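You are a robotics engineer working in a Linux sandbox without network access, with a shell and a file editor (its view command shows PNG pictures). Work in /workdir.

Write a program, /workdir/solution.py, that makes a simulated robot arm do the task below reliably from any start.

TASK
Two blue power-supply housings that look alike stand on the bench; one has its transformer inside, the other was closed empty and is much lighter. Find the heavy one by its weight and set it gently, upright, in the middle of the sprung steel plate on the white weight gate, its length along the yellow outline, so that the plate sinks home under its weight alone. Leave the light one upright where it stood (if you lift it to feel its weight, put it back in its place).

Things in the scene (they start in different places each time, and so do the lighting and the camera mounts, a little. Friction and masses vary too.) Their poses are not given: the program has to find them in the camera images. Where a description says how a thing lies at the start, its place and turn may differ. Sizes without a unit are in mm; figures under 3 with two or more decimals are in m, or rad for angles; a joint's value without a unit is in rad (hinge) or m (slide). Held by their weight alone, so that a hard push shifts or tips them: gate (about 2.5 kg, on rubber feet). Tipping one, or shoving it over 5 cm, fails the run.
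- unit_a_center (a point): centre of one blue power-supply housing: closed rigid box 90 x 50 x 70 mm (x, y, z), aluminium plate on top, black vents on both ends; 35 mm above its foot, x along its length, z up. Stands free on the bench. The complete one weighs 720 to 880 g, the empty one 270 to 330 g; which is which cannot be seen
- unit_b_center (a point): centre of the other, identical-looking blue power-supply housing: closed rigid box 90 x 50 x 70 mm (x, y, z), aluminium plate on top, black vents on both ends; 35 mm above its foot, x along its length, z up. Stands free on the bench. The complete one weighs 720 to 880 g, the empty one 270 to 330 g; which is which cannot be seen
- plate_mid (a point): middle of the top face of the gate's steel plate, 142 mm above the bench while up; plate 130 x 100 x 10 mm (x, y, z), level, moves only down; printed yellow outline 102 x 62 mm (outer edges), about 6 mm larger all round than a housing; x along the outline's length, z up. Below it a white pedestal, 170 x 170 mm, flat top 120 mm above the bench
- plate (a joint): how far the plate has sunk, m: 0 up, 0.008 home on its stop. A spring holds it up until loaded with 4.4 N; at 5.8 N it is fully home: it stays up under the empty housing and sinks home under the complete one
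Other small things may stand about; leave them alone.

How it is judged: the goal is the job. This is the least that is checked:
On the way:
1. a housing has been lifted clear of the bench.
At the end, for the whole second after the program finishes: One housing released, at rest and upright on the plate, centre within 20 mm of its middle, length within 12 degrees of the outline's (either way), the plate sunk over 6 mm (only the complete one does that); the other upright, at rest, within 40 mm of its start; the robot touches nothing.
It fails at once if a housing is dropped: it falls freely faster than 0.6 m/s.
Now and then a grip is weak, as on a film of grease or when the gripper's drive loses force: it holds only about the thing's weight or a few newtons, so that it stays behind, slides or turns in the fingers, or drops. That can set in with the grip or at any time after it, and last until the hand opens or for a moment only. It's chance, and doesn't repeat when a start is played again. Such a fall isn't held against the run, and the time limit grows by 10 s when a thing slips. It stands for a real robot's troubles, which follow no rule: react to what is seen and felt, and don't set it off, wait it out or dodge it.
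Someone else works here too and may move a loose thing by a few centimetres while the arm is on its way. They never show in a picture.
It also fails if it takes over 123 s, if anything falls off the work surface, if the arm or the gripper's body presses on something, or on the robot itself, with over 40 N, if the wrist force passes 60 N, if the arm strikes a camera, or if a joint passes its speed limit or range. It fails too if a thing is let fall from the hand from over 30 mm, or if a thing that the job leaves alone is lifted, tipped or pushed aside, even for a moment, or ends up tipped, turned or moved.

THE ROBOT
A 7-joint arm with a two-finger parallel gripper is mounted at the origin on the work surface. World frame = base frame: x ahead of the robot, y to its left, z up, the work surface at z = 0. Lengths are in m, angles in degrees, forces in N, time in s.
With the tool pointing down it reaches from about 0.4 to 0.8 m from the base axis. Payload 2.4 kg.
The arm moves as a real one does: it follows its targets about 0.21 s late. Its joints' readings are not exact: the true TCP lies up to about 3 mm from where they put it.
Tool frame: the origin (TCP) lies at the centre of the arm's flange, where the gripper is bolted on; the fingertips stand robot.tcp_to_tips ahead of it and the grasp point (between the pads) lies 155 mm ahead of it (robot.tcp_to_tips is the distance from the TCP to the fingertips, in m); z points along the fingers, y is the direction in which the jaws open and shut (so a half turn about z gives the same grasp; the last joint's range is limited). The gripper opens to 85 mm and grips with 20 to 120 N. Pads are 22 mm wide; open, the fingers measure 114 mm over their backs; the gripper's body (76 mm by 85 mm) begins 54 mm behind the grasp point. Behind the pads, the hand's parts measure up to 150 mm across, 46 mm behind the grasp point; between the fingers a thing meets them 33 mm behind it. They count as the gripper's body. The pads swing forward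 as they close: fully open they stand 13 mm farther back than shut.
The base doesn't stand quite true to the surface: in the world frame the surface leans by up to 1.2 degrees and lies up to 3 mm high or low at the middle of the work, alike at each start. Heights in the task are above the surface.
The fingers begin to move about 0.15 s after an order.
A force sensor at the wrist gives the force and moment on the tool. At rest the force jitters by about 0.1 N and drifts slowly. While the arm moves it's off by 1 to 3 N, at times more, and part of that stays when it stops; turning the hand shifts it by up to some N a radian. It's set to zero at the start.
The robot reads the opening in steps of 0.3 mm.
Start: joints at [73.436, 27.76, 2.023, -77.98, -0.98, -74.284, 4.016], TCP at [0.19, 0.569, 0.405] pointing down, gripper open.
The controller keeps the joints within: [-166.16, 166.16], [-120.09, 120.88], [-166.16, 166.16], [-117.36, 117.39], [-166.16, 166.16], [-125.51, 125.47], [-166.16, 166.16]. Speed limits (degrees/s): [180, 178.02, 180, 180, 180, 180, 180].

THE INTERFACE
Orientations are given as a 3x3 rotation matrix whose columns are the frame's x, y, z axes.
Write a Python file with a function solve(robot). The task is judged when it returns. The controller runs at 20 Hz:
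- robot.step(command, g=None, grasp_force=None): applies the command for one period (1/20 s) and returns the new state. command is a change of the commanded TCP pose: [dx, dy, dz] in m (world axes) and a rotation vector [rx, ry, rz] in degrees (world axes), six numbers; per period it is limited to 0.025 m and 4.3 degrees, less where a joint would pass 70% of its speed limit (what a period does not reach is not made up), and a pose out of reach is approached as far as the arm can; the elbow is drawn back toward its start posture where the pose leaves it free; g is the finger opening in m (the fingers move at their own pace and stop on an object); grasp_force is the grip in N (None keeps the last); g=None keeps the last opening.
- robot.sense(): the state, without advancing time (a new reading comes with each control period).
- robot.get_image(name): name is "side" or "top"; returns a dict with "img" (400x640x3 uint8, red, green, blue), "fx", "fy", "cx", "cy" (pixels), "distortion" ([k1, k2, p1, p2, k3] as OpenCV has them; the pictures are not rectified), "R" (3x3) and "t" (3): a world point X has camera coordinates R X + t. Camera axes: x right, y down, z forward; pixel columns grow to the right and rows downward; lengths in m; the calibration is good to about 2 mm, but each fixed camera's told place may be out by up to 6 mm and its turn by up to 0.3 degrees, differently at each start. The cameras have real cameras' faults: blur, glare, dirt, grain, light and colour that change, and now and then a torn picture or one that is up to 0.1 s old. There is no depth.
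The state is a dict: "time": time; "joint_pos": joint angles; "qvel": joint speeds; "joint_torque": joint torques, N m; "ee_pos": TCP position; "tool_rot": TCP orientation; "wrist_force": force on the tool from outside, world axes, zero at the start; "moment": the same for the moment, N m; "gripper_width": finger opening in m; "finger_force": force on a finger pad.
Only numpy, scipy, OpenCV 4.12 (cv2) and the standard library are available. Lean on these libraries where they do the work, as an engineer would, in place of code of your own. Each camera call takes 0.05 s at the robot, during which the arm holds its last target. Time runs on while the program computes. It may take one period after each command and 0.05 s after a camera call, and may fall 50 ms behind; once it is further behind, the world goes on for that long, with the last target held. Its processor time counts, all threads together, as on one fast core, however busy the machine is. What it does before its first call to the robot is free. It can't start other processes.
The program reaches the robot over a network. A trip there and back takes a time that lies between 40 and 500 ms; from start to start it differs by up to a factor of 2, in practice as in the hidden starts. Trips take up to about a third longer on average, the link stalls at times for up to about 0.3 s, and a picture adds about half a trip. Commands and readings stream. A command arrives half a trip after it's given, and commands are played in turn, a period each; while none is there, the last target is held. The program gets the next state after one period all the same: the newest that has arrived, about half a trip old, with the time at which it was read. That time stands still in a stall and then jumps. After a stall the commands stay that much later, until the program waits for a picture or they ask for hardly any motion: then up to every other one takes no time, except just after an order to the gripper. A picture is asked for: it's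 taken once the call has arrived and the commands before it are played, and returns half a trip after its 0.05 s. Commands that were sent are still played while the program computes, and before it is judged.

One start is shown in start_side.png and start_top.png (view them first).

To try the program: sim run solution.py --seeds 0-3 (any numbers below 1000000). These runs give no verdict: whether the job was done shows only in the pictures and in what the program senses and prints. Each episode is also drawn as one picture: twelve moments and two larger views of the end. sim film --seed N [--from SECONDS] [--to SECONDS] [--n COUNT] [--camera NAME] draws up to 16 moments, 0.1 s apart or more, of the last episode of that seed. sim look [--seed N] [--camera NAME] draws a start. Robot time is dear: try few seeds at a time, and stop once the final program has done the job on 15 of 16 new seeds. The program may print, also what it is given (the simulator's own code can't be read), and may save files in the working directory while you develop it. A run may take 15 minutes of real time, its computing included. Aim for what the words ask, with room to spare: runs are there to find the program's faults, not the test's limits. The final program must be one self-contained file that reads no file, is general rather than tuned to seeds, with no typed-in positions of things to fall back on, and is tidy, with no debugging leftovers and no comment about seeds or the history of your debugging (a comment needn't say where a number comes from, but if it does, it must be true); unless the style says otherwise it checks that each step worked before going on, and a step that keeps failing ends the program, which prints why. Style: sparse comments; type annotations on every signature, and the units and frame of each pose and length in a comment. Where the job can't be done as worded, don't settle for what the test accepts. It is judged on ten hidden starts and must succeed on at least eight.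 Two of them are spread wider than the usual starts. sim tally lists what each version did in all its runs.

View /workdir/start_side.png

View /workdir/start_top.png

```bash
cd /workdir; ls -la; sim --help; sim run --help; sim look --help; sim film --help; nproc; python3 -V
```

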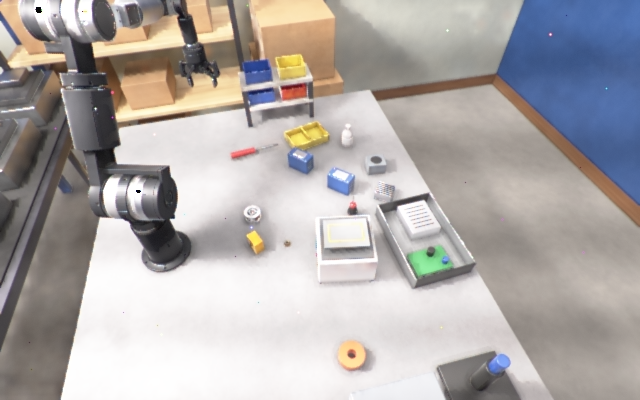

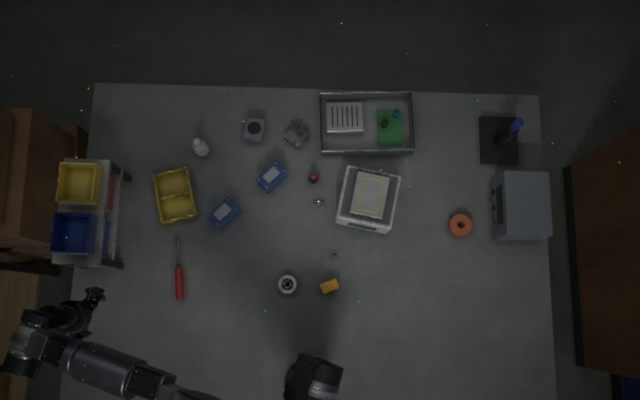

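```text
total 524
drwxr-xr-x  3 agent agent   4096 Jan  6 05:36 .
drwxr-xr-x 23 root  root    4096 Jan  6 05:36 ..
drwxr-xr-x  2 agent agent   4096 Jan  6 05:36 pics
-rw-r--r--  1 agent agent 291286 Jan  1  1970 start_side.png
-rw-r--r--  1 agent agent 227953 Jan  1  1970 start_top.png
usage: sim [-h] {run,look,film,tally} ...

positional arguments:
  {run,look,film,tally}

options:
  -h, --help            show this help message and exit
usage: sim run [-h] [--seeds SEEDS] [--film] program

positional arguments:
  program

options:
  -h, --help     show this help message and exit
  --seeds SEEDS
  --film
usage: sim look [-h] [--seed SEED] [--camera CAMERA]

options:
  -h, --help       show this help message and exit
  --seed SEED
  --camera CAMERA
usage: sim film [-h] [--seed SEED] [--from START] [--to STOP] [--n N]
                [--camera CAMERA]

options:
  -h, --help       show this help message and exit
  --seed SEED
  --from START
  --to STOP
  --n N
  --camera CAMERA
4
Python 3.13.15
```

```bash
cd /workdir; for s in 0 1 2 3; do sim look --seed $s; done; ls -la pics; sim tally
```

```text
picture: /workdir/pics/look_1.png
picture: /workdir/pics/look_2.png
picture: /workdir/pics/look_3.png
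picture: /workdir/pics/look_4.png
total 1172
drwxr-xr-x 2 agent agent   4096 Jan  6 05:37 .
drwxr-xr-x 3 agent agent   4096 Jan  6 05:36 ..
-rw-r--r-- 1 agent agent 293607 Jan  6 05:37 look_1.png
-rw-r--r-- 1 agent agent 297870 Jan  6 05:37 look_2.png
-rw-r--r-- 1 agent agent 284882 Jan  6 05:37 look_3.png
-rw-r--r-- 1 agent agent 310441 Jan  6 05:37 look_4.png
no runs yet
```

```bash
cd /workdir; for s in 0 1 2 3; do sim look --seed $s --camera top; done; python3 -c "
import cv2,numpy as np
I=[cv2.imread(f'pics/look_{i}.png') for i in range(1,9)]
print([i.shape for i in I])
cv2.imwrite('m.png',np.vstack([np.hstack([I[i],I[i+4]]) for i in range(4)]))"
```

View /workdir/m.png

```text
picture: /workdir/pics/look_5.png
picture: /workdir/pics/look_6.png
picture: /workdir/pics/look_7.png
picture: /workdir/pics/look_8.png
[(400, 640, 3), (400, 640, 3), (400, 640, 3), (400, 640, 3), (400, 640, 3), (400, 640, 3), (400, 640, 3), (400, 640, 3)]
```

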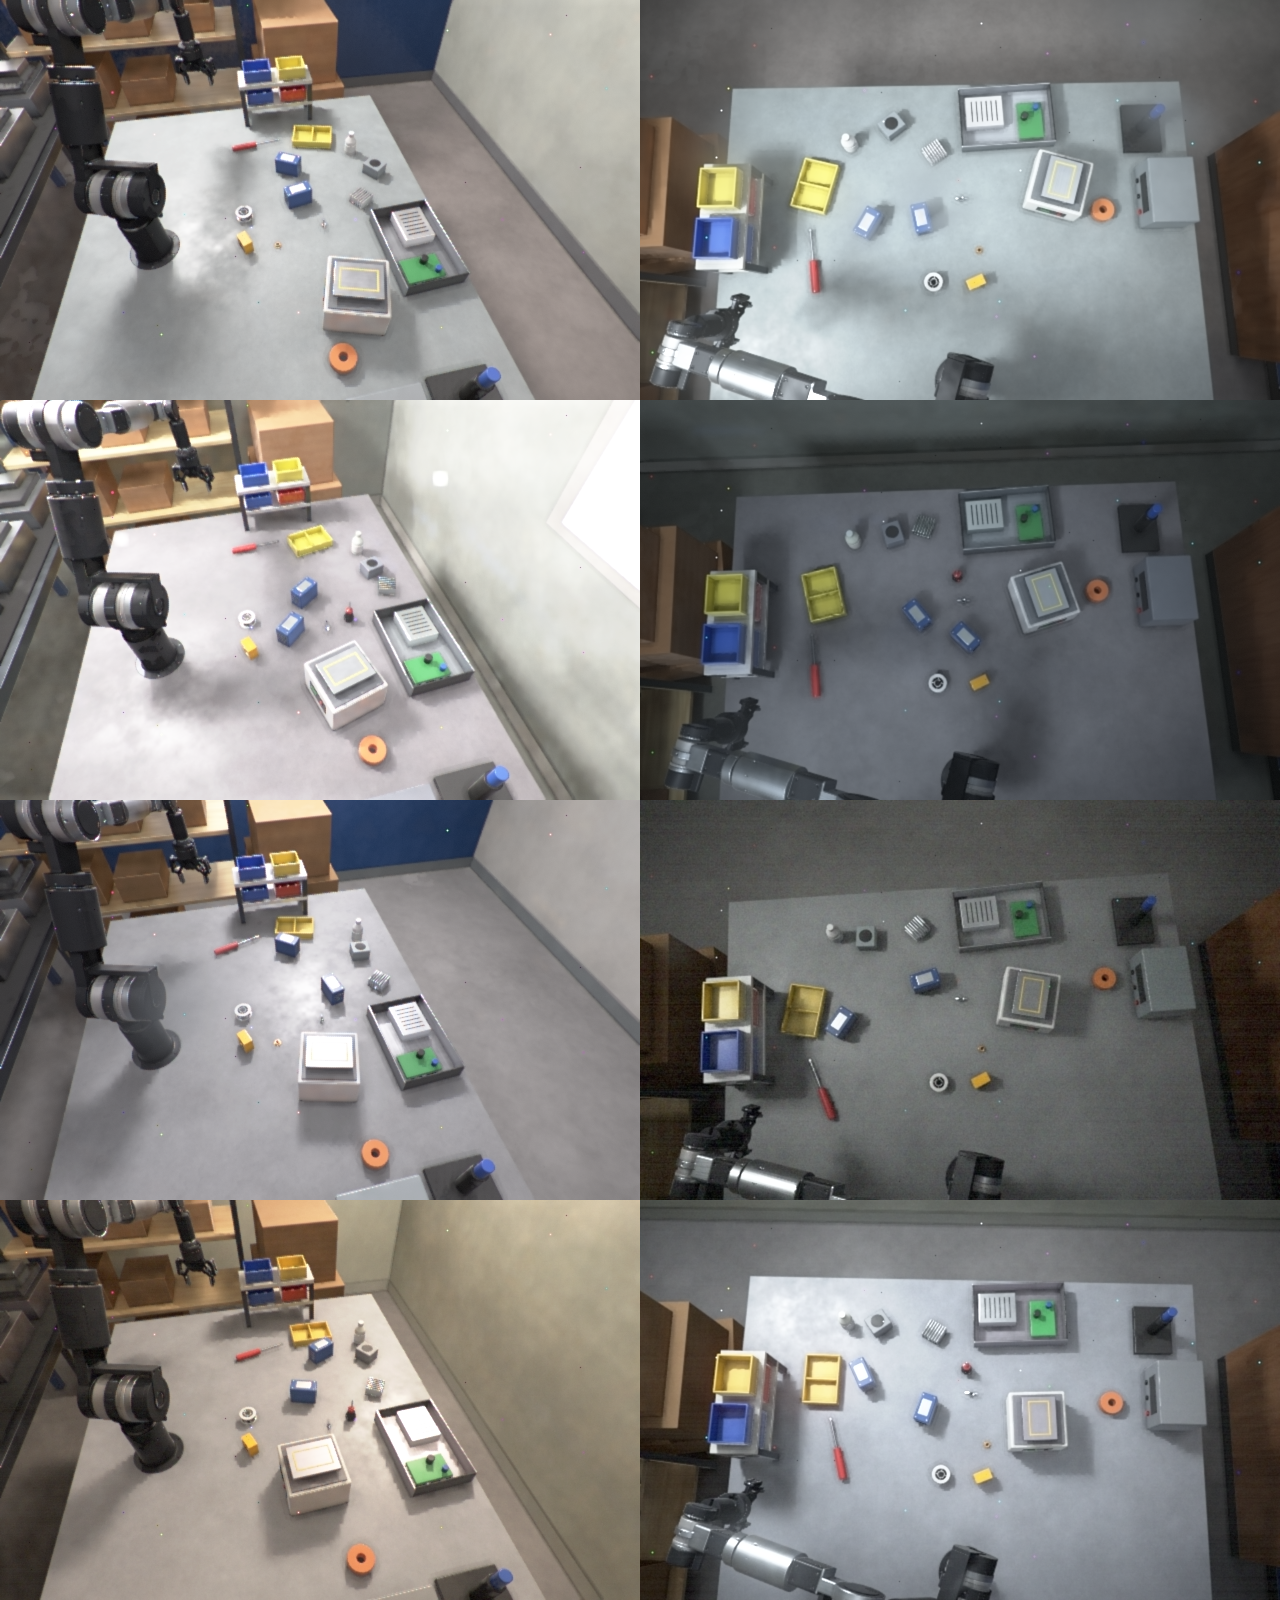

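```bash
cd /workdir; mkdir -p data; cat > cap.py <<'E'
import pickle, time, os, numpy as np
def solve(robot):
    s=robot.sense(); out={'s':s,'ims':[]}
    for k in range(3):
        for n in ('top','side'):
            out['ims'].append((n,robot.get_image(n)))
    print(robot.sense()['time'], robot.tcp_to_tips, [a for a in dir(robot) if a[0]!='_'])
    i=len(os.listdir('/workdir/data'))
    if i==0:
        print(s)
        for n,d in out['ims'][:2]: print(n,{k:v for k,v in d.items() if k!='img'})
    pickle.dump(out,open(f'/workdir/data/c{time.time():.3f}.pkl','wb'))
E
time sim run cap.py --seeds 0-11; ls data
```

```text
seed 0: ran (6.12 s)
  peaks (forces smoothed over 0.04 s; joint_speed as a share of its limit): {'wrist_N': 0.02, 'joint_speed': 0.0}
  printed:
    4.575 0.1734 ['IKError', 'get_image', 'sense', 'step', 'tcp_to_tips']
seed 1: ran (4.93 s)
  peaks (forces smoothed over 0.04 s; joint_speed as a share of its limit): {'wrist_N': 0.02, 'joint_speed': 0.0}
  printed:
    3.45 0.1734 ['IKError', 'get_image', 'sense', 'step', 'tcp_to_tips']
    {'time': 0.0, 'joint_pos': array([ 73.43886182,  27.76102485,   2.02729566, -78.0294123 ,
            -0.97416858, -74.28420854,   4.01632085]), 'qvel': array([-0.15492024, -0.01932735,  0.19448306,  0.11792996,  0.10656539,
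            0.20521633,  0.07875149]), 'joint_torque': array([-7.31523976e-01, -3.90228060e+01, -1.83798046e+00,  1.43033694e+01,
           -6.53097646e-01,  2.38598007e-02,  1.18902953e-02]), 'ee_pos': array([0.19017653, 0.5688334 , 0.40429963]), 'tool_rot': array([[ 3.17032923e-01,  9.48414463e-01, -3.64350814e-04],
           [ 9.48413993e-01, -3.17033129e-01, -9.45322070e-04],
           [-1.01206840e-03, -4.58571914e-05, -9.99999487e-01]]), 'wrist_force': array([0., 0., 0.]), 'moment': array([ 0.00341504, -0.00781346,  0.00231169]), 'finger_force': 0.0, 'gripper_width': 0.085398}
    top {'fx': 535.51, 'fy': 535.51, 'cx': 319.5, 'cy': 199.5, 'distortion': array([0., 0., 0., 0., 0.]), 'R': array([[-0.0349907 , -0.9993568 , -0.00785117],
           [-0.98105004,  0.03584562, -0.19040984],
           [ 0.1905688 ,  0.00103982, -0.98167329]]), 't': array([0.03244856, 0.54392144, 1.6296002 ])}
    side {'fx': 362.55, 'fy': 362.05, 'cx': 317.875, 'cy': 199.63333333333333, 'distortion': array([-0.05533,  0.06123, -0.00026,  0.00124, -0.02078]), 'R': array([[ 0.97407823, -0.22285483, -0.0388242 ],
           [-0.19229623, -0.7253608 , -0.66096435],
           [ 0.11913755,  0.65129673, -0.74941231]]), 't': array([-0.51413561,  0.18804664,  1.16658393])}
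seed 2: ran (6.12 s)
  peaks (forces smoothed over 0.04 s; joint_speed as a share of its limit): {'wrist_N': 0.02, 'joint_speed': 0.0}
  printed:
    4.5667 0.1734 ['IKError', 'get_image', 'sense', 'step', 'tcp_to_tips']
seed 3: ran (5.08 s)
  peaks (forces smoothed over 0.04 s; joint_speed as a share of its limit): {'wrist_N': 0.02, 'joint_speed': 0.0}
  printed:
    3.5917 0.1734 ['IKError', 'get_image', 'sense', 'step', 'tcp_to_tips']
seed 4: ran (4.74 s)
  peaks (forces smoothed over 0.04 s; joint_speed as a share of its limit): {'wrist_N': 0.02, 'joint_speed': 0.0}
  printed:
    3.2667 0.1734 ['IKError', 'get_image', 'sense', 'step', 'tcp_to_tips']
seed 5: ran (5.28 s)
  peaks (forces smoothed over 0.04 s; joint_speed as a share of its limit): {'wrist_N': 0.02, 'joint_speed': 0.0}
  printed:
    3.775 0.1734 ['IKError', 'get_image', 'sense', 'step', 'tcp_to_tips']
seed 6: ran (5.38 s)
  peaks (forces smoothed over 0.04 s; joint_speed as a share of its limit): {'wrist_N': 0.02, 'joint_speed': 0.0}
  printed:
    3.875 0.1734 ['IKError', 'get_image', 'sense', 'step', 'tcp_to_tips']
seed 7: ran (4.31 s)
  peaks (forces smoothed over 0.04 s; joint_speed as a share of its limit): {'wrist_N': 0.02, 'joint_speed': 0.0}
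  printed:
    2.8583 0.1734 ['IKError', 'get_image', 'sense', 'step', 'tcp_to_tips']
seed 8: ran (4.39 s)
  peaks (forces smoothed over 0.04 s; joint_speed as a share of its limit): {'wrist_N': 0.02, 'joint_speed': 0.0}
  printed:
    2.9417 0.1734 ['IKError', 'get_image', 'sense', 'step', 'tcp_to_tips']
seed 9: ran (4.68 s)
  peaks (forces smoothed over 0.04 s; joint_speed as a share of its limit): {'wrist_N': 0.02, 'joint_speed': 0.0}
  printed:
    3.2167 0.1734 ['IKError', 'get_image', 'sense', 'step', 'tcp_to_tips']
seed 10: ran (6.07 s)
  peaks (forces smoothed over 0.04 s; joint_speed as a share of its limit): {'wrist_N': 0.02, 'joint_speed': 0.0}
  printed:
    4.525 0.1734 ['IKError', 'get_image', 'sense', 'step', 'tcp_to_tips']
seed 11: ran (6.12 s)
  peaks (forces smoothed over 0.04 s; joint_speed as a share of its limit): {'wrist_N': 0.02, 'joint_speed': 0.0}
  printed:
    4.5667 0.1734 ['IKError', 'get_image', 'sense', 'step', 'tcp_to_tips']
12 run
c1799213869.029.pkl
c1799213869.368.pkl
c1799213870.267.pkl
c1799213871.171.pkl
c1799213878.657.pkl
c1799213879.872.pkl
c1799213880.539.pkl
c1799213880.612.pkl
c1799213887.354.pkl
c1799213889.245.pkl
c1799213890.938.pkl
c1799213891.169.pkl

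real	0m30.448s
user	0m0.020s
sys	0m0.012s
```

```bash
cd /workdir; cat > dv.py <<'E'
import pickle,glob,cv2,numpy as np
def load(): return [pickle.load(open(f,'rb')) for f in sorted(glob.glob('data/c*.pkl'))]
def proj(d,P):
    P=np.asarray(P,float)
    return cv2.projectPoints(P.reshape(-1,3),cv2.Rodrigues(d['R'])[0],d['t'],np.array([[d['fx'],0,d['cx']],[0,d['fy'],d['cy']],[0,0,1]]),d['distortion'])[0].reshape(P.shape[:-1]+(2,))
def ortho(d,z,x0,x1,y0,y1,r):
    X,Y=np.meshgrid(np.arange(x1,x0,-r),np.arange(y1,y0,-r),indexing='ij')
    uv=proj(d,np.stack([X,Y,X*0+z],-1)).astype(np.float32)
    return cv2.remap(d['img'],uv[...,0],uv[...,1],cv2.INTER_CUBIC)
E
python3 -c "
from dv import *
D=load()
T=[]
for o in D:
    d=o['ims'][0][1]; e=o['ims'][1][1]
    print(-d['R'].T@d['t'],-e['R'].T@e['t'],d['distortion'],d['fx'])
    a=ortho(d,.07,.3,.85,-.5,.55,.0018).astype(float); a=np.clip(a*140/a.mean(),0,255).astype(np.uint8)
    T.append(a)
cv2.imwrite('m.png',np.vstack([np.hstack(T[i:i+3]) for i in range(0,12,3)])[...,::-1])
T=[ortho(o['ims'][1][1],.07,.3,.85,-.5,.55,.0018) for o in D]
cv2.imwrite('m2.png',np.vstack([np.hstack(T[i:i+3]) for i in range(0,12,3)])[...,::-1])
"
```

View /workdir/m.png

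View /workdir/m2.png

```text
[0.22419859 0.011236   1.70355775] [ 0.39798501 -0.73796824  0.97858359] [0. 0. 0. 0. 0.] 535.51
[0.24878015 0.01139867 1.70927425] [ 0.37768735 -0.72845552  0.96526545] [0. 0. 0. 0. 0.] 535.51
[0.23573434 0.02819618 1.70861561] [ 0.39470554 -0.7340165   1.0004084 ] [0. 0. 0. 0. 0.] 535.51
[2.41268996e-01 6.43483560e-04 1.68215360e+00] [ 0.39812257 -0.75231071  0.96417287] [0. 0. 0. 0. 0.] 535.51
[ 0.22532409 -0.00186372  1.70693656] [ 0.41391353 -0.76509783  0.99282813] [0. 0. 0. 0. 0.] 535.51
[0.2339663  0.02307059 1.69440603] [ 0.38112545 -0.74127395  0.98437887] [0. 0. 0. 0. 0.] 535.51
[0.22066773 0.00179392 1.68765196] [ 0.38010487 -0.7565507   0.98498656] [0. 0. 0. 0. 0.] 535.51
[ 0.26117687 -0.0029252   1.69628153] [ 0.3985466  -0.75173616  0.97742793] [0. 0. 0. 0. 0.] 535.51
[0.25606005 0.01969571 1.69877068] [ 0.41350728 -0.75062227  1.00246724] [0. 0. 0. 0. 0.] 535.51
[0.2346586  0.01054471 1.70803674] [ 0.41169813 -0.73575859  0.9865535 ] [0. 0. 0. 0. 0.] 535.51
[2.61208646e-01 1.52785147e-03 1.71309340e+00] [ 0.41598415 -0.73342582  1.00279684] [0. 0. 0. 0. 0.] 535.51
[0.23137534 0.00310318 1.71397493] [ 0.40573969 -0.75435362  1.00658034] [0. 0. 0. 0. 0.] 535.51
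```

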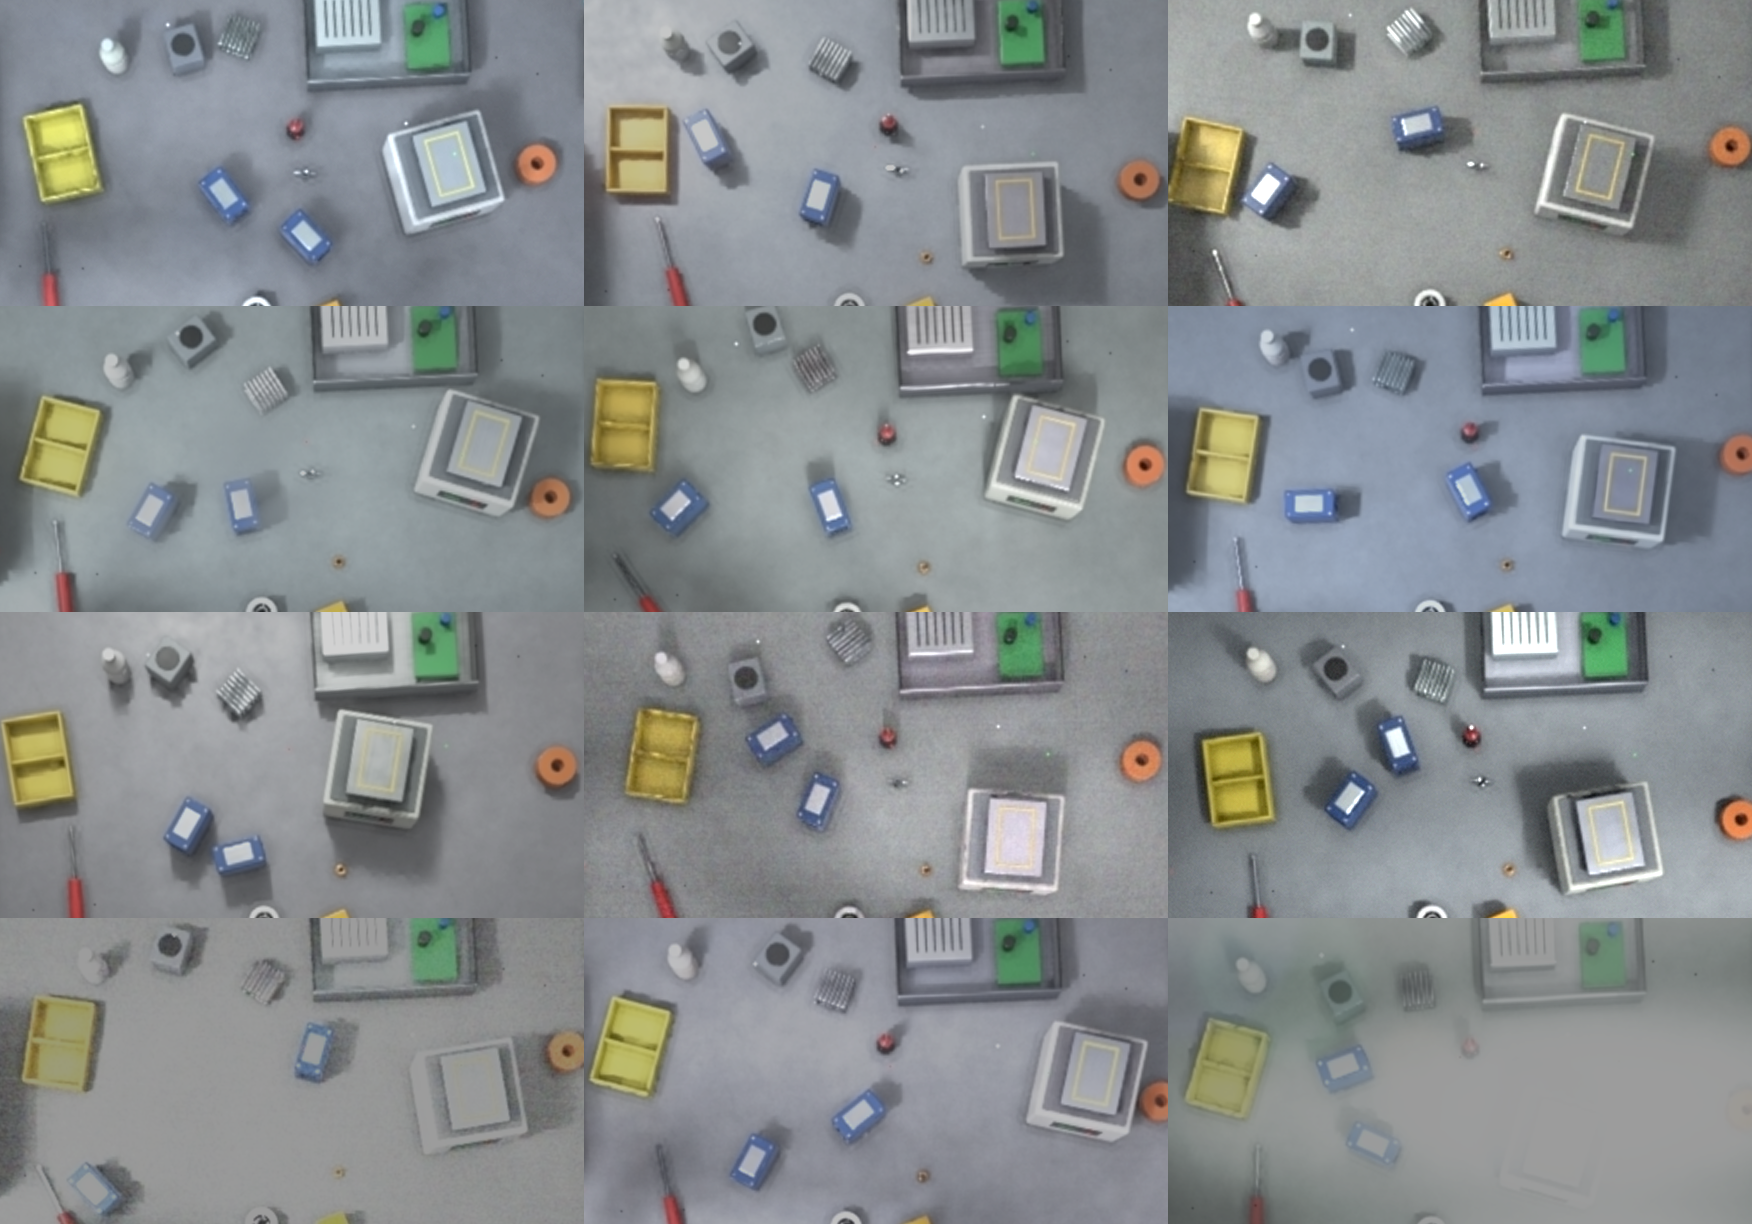

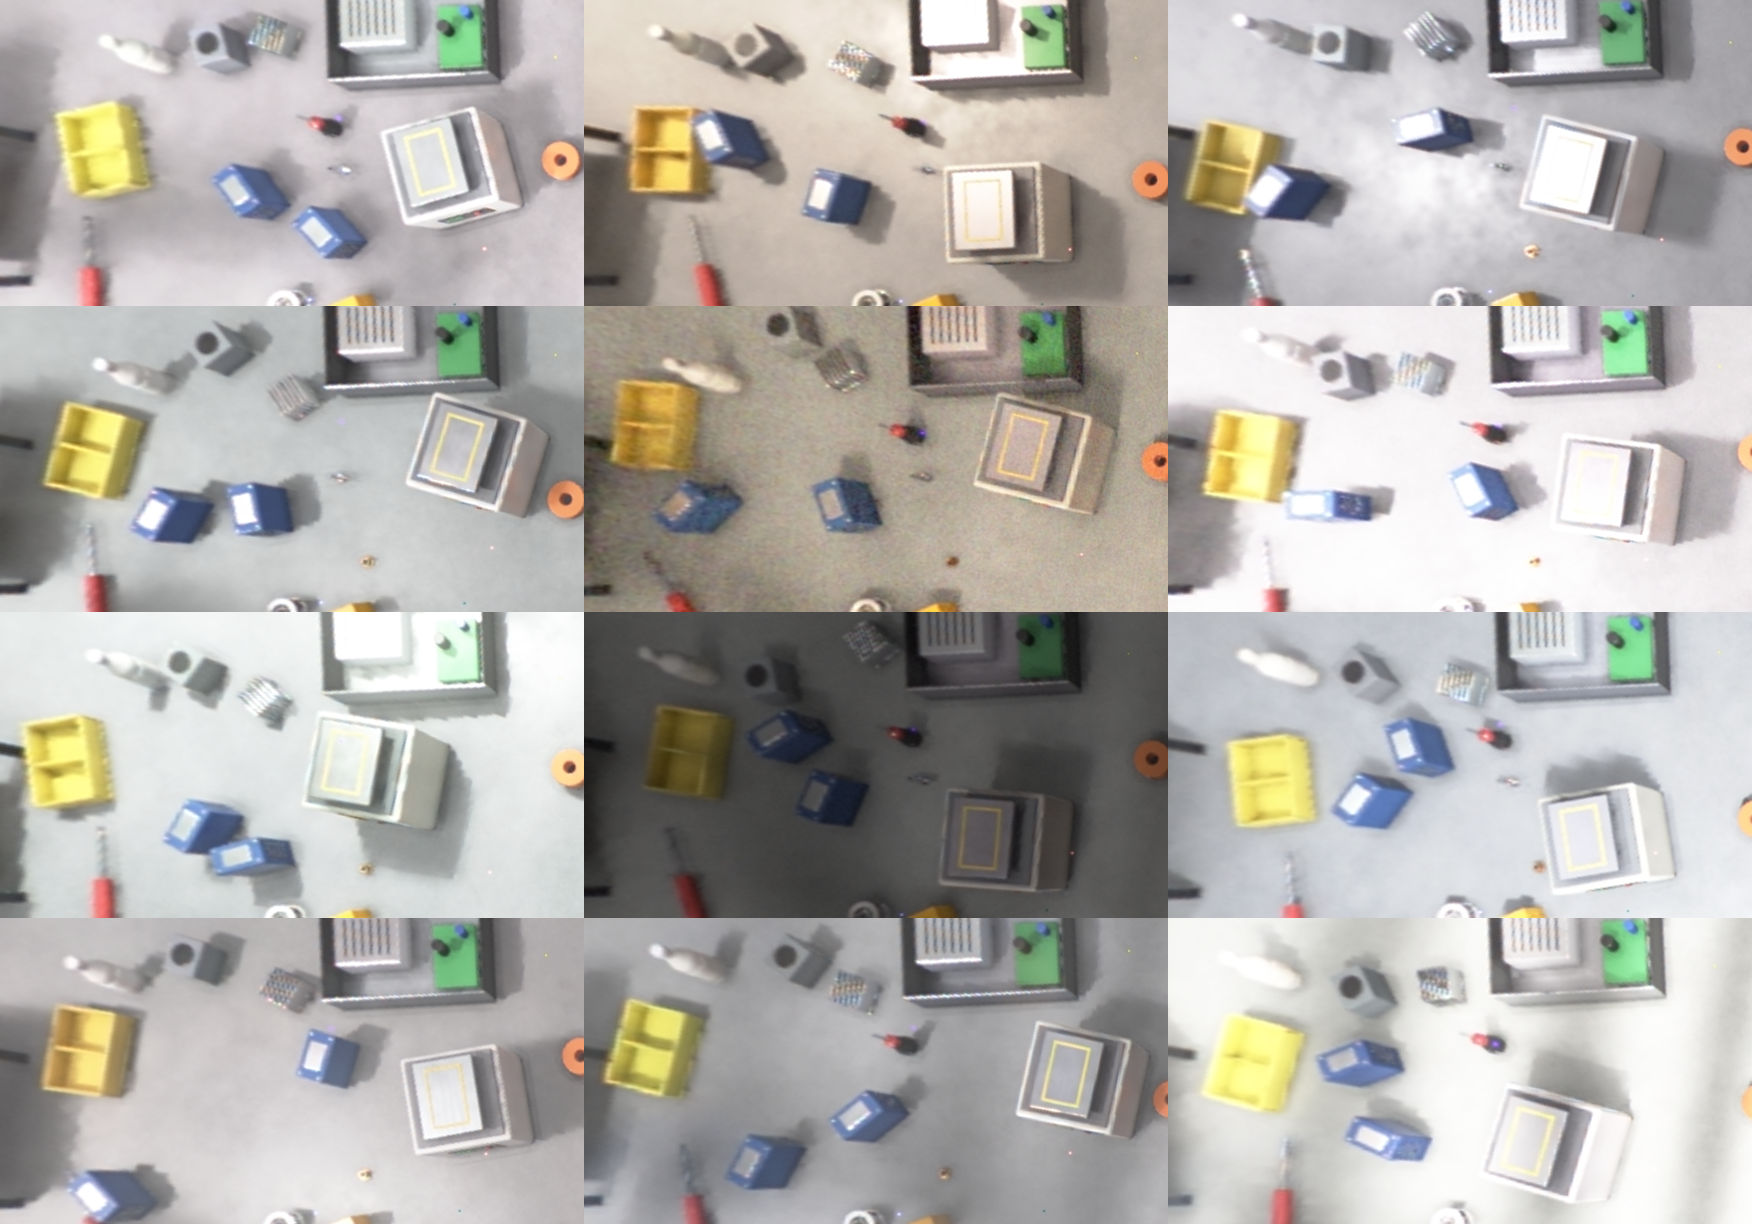

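```bash
cd /workdir; python3 -c "
from dv import *
D=load()
T=[]
for i in (9,11,4):
    T.append(np.hstack([D[i]['ims'][k][1]['img'] for k in (0,2,4)]))
cv2.imwrite('m.png',np.vstack(T)[...,::-1])
T=[]
for i in (0,6):
  for k in (0,1):
    a=D[i]['ims'][k][1]['img']
    a=a[130:270,190:460] if k==0 else a[150:290+40,250:420]
    a=a.astype(float); a=np.clip(a*150/a.mean(),0,255).astype(np.uint8) if k==0 else a
    T.append(cv2.resize(a,None,fx=4 if k==0 else 560/180,fy=4 if k==0 else 560/180,interpolation=cv2.INTER_CUBIC))
cv2.imwrite('m2.png',np.vstack([np.hstack(T[:2]),np.hstack(T[2:])])[...,::-1])
"
```

View /workdir/m.png

View /workdir/m2.png

```text
[ WARN:0@0.230] global loadsave.cpp:1063 imwrite_ Unsupported depth image for selected encoder is fallbacked to CV_8U.
```

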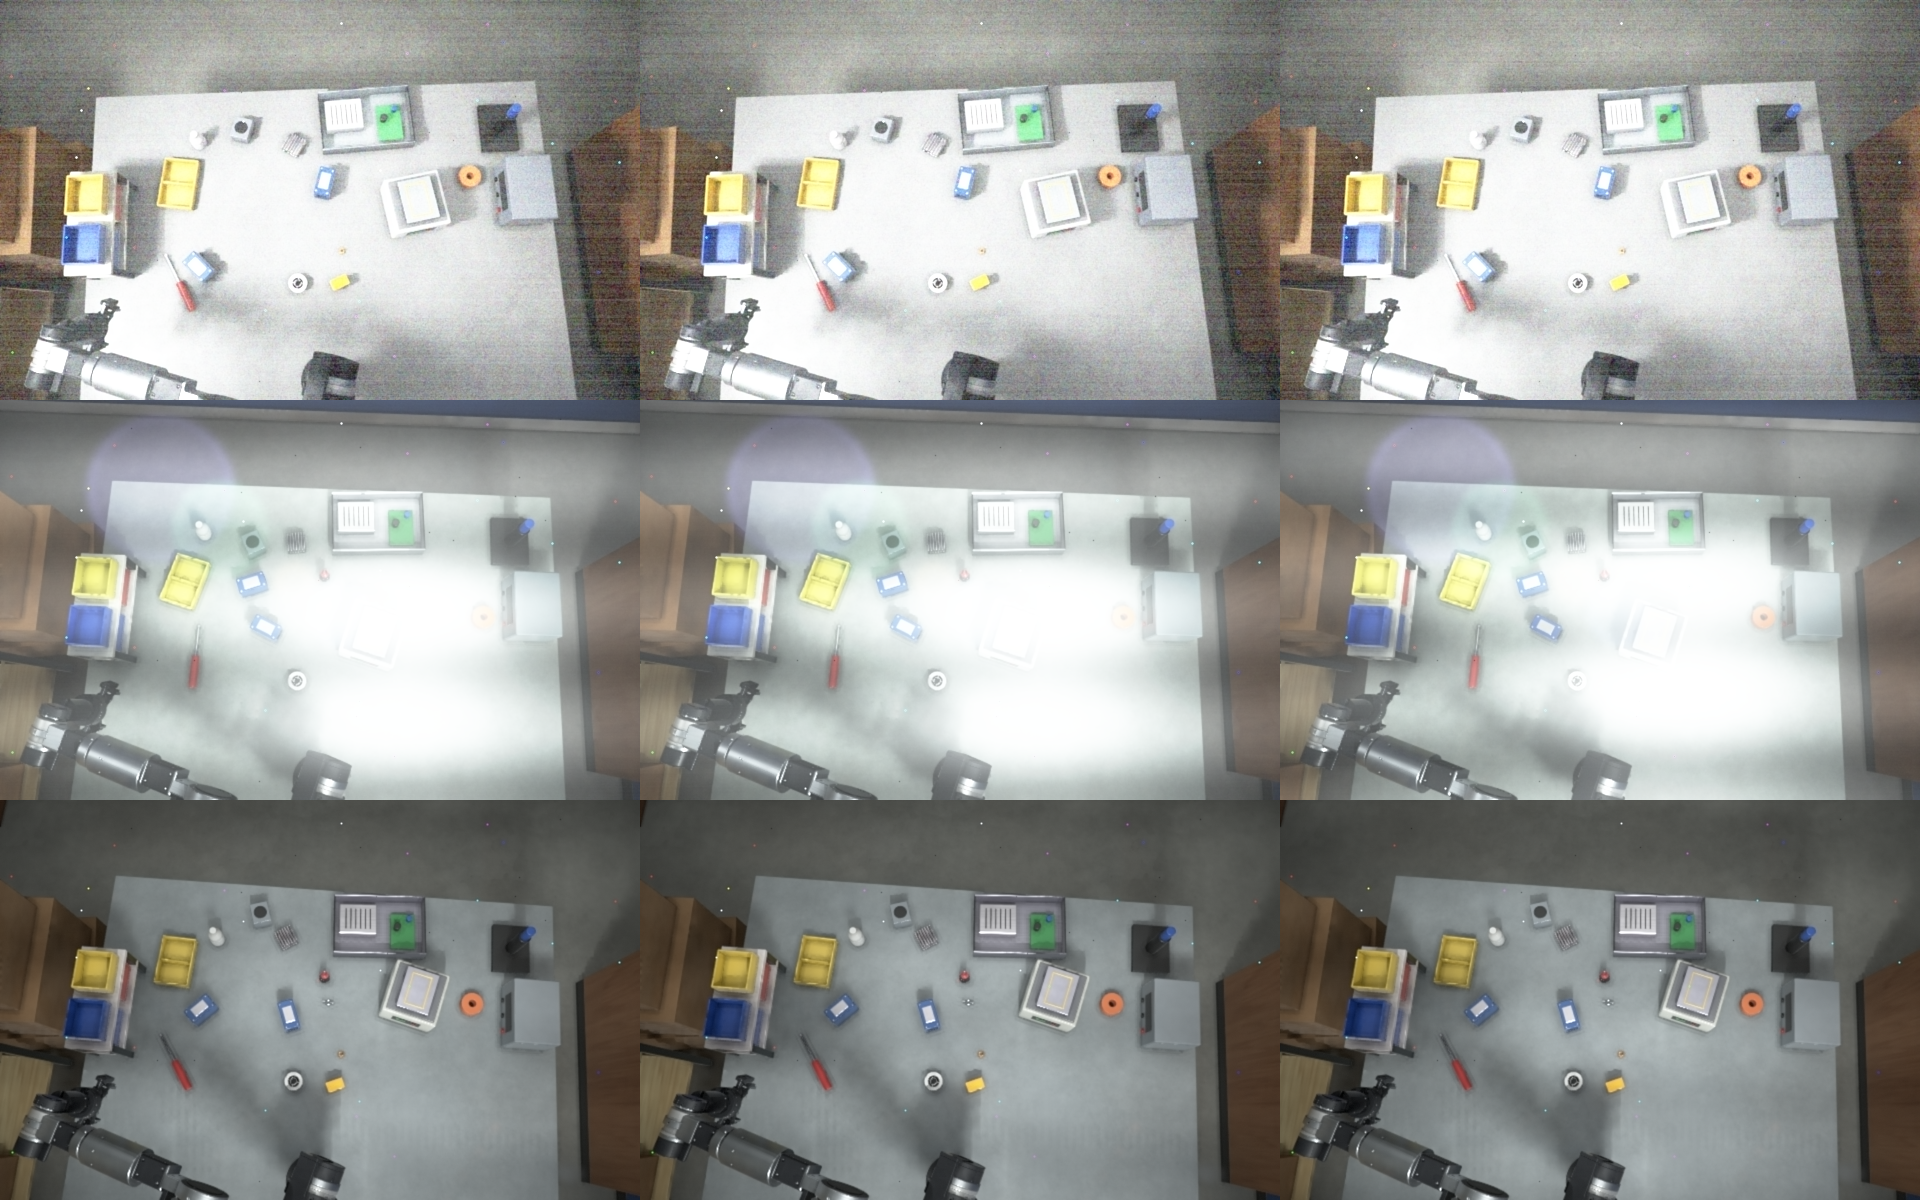

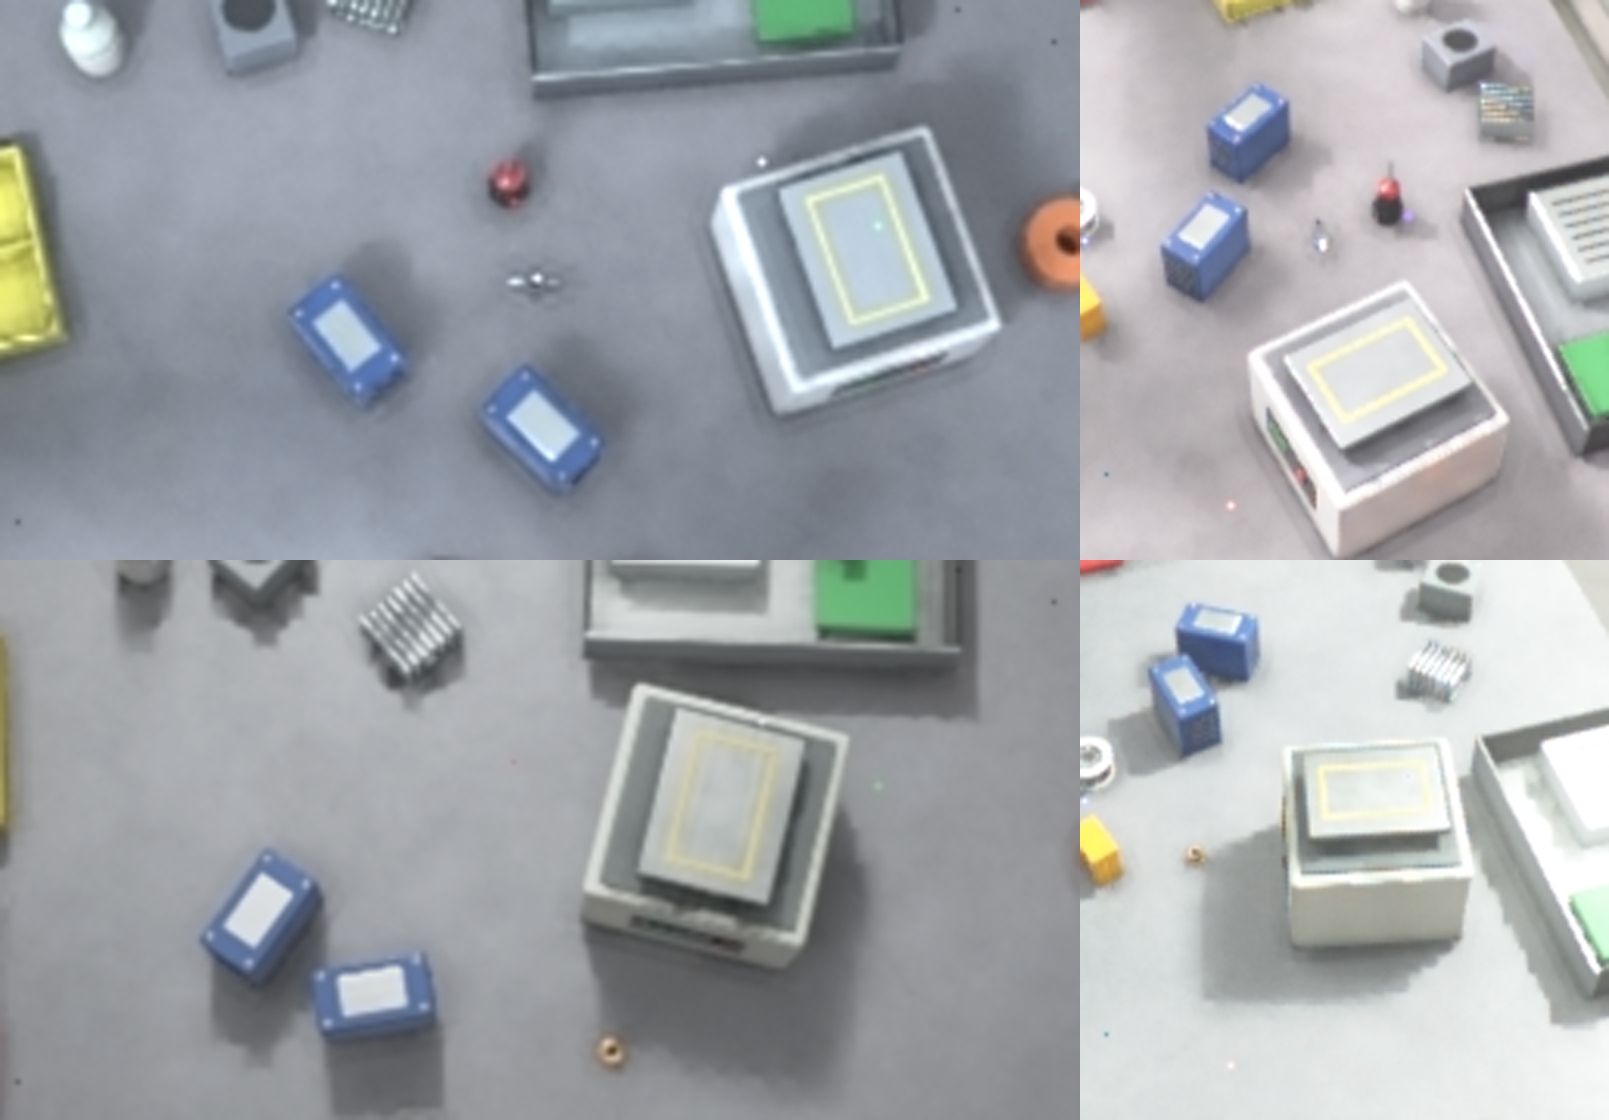

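```bash
cd /workdir; cat > probe.py <<'E'
import pickle, numpy as np
from scipy.spatial.transform import Rotation as Ro
def solve(robot):
    s=robot.sense(); P=s['ee_pos'].copy(); R=s['tool_rot'].copy(); L=[]; ims=[]
    def step(p,r,g=None,tag=''):
        nonlocal P,R,s
        s=robot.step(np.r_[p-P,Ro.from_matrix(r@R.T).as_rotvec(degrees=True)],g); P=p.copy(); R=r
        L.append((tag,P.copy(),s))
    def down(y): return Ro.from_euler('z',y,degrees=True).as_matrix()@np.diag([1.,-1,-1])
    def move(p,r,v=.3,g=None):
        p=np.array(p);p0=P.copy();r0=R.copy();w=Ro.from_matrix(r@R.T).as_rotvec()
        n=int(max(np.linalg.norm(p-p0)/v,np.linalg.norm(w)/1.0,.3)*1.57*20)+1
        for i in range(1,n+1):
            u=.5-.5*np.cos(np.pi*i/n); step(p0+u*(p-p0),Ro.from_rotvec(w*u).as_matrix()@r0,g,'move')
    def hold(n,tag='hold',g=None):
        for i in range(n): step(P,R,g,tag)
    move([.4,.3,.4],down(40)); hold(20)
    for (x,y) in [(.4,.3),(.66,.2),(.33,-.3),(.68,-.06)][:3]:
        move([x,y,.4],down(0),g=0.); move([x,y,.1734+.014],R); hold(20)
        f0=np.mean([l[2]['wrist_force'] for l in L[-5:]],0)
        while s['wrist_force'][2]-f0[2]<4 and P[2]>.155: step(P-[0,0,.0002],R,tag='probe')
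        hold(15,'press')
        print(x,y,P,s['ee_pos'],s['wrist_force']-f0,s['joint_pos'].round(1),s['time'])
        move([x,y,.4],R)
    pickle.dump(L,open('/workdir/data/probe.pkl','wb'))
E
sim run probe.py --seeds 1
python3 -c "import matplotlib; print(matplotlib.__version__)"
```

```text
seed 1: ran (36.34 s)
  peaks (forces smoothed over 0.04 s; joint_speed as a share of its limit): {'wrist_N': 40.03, 'joint_speed': 0.28}
  printed:
    0.4 0.3 [0.4  0.3  0.17] [0.4002971  0.30030624 0.17263822] [-7.15975839 -2.71385789 30.73340249] [  45.1   35.4   -5.6 -105.9    5.1  -38.9   36.6] 10.9667
    0.66 0.2 [0.66   0.2    0.1646] [0.66019136 0.20031038 0.16766371] [-5.85892166 -0.67866829 18.48602797] [ 17.4  52.    4.2 -72.   -4.  -56.1  22.2] 22.3167
    0.33 -0.3 [ 0.33  -0.3    0.172] [ 0.33010217 -0.29993835  0.17460263] [-3.05962497  5.94501707 34.49350262] [ -29.3   32.   -10.6 -113.5    9.8  -35.4  -46.3] 33.4667
seed 1 drawn, picture: /workdir/pics/film_13_1.png
1 run
Traceback (most recent call last):
  File "<string>", line 1, in <module>
    import matplotlib; print(matplotlib.__version__)
    ^^^^^^^^^^^^^^^^^
ModuleNotFoundError: No module named 'matplotlib'
```

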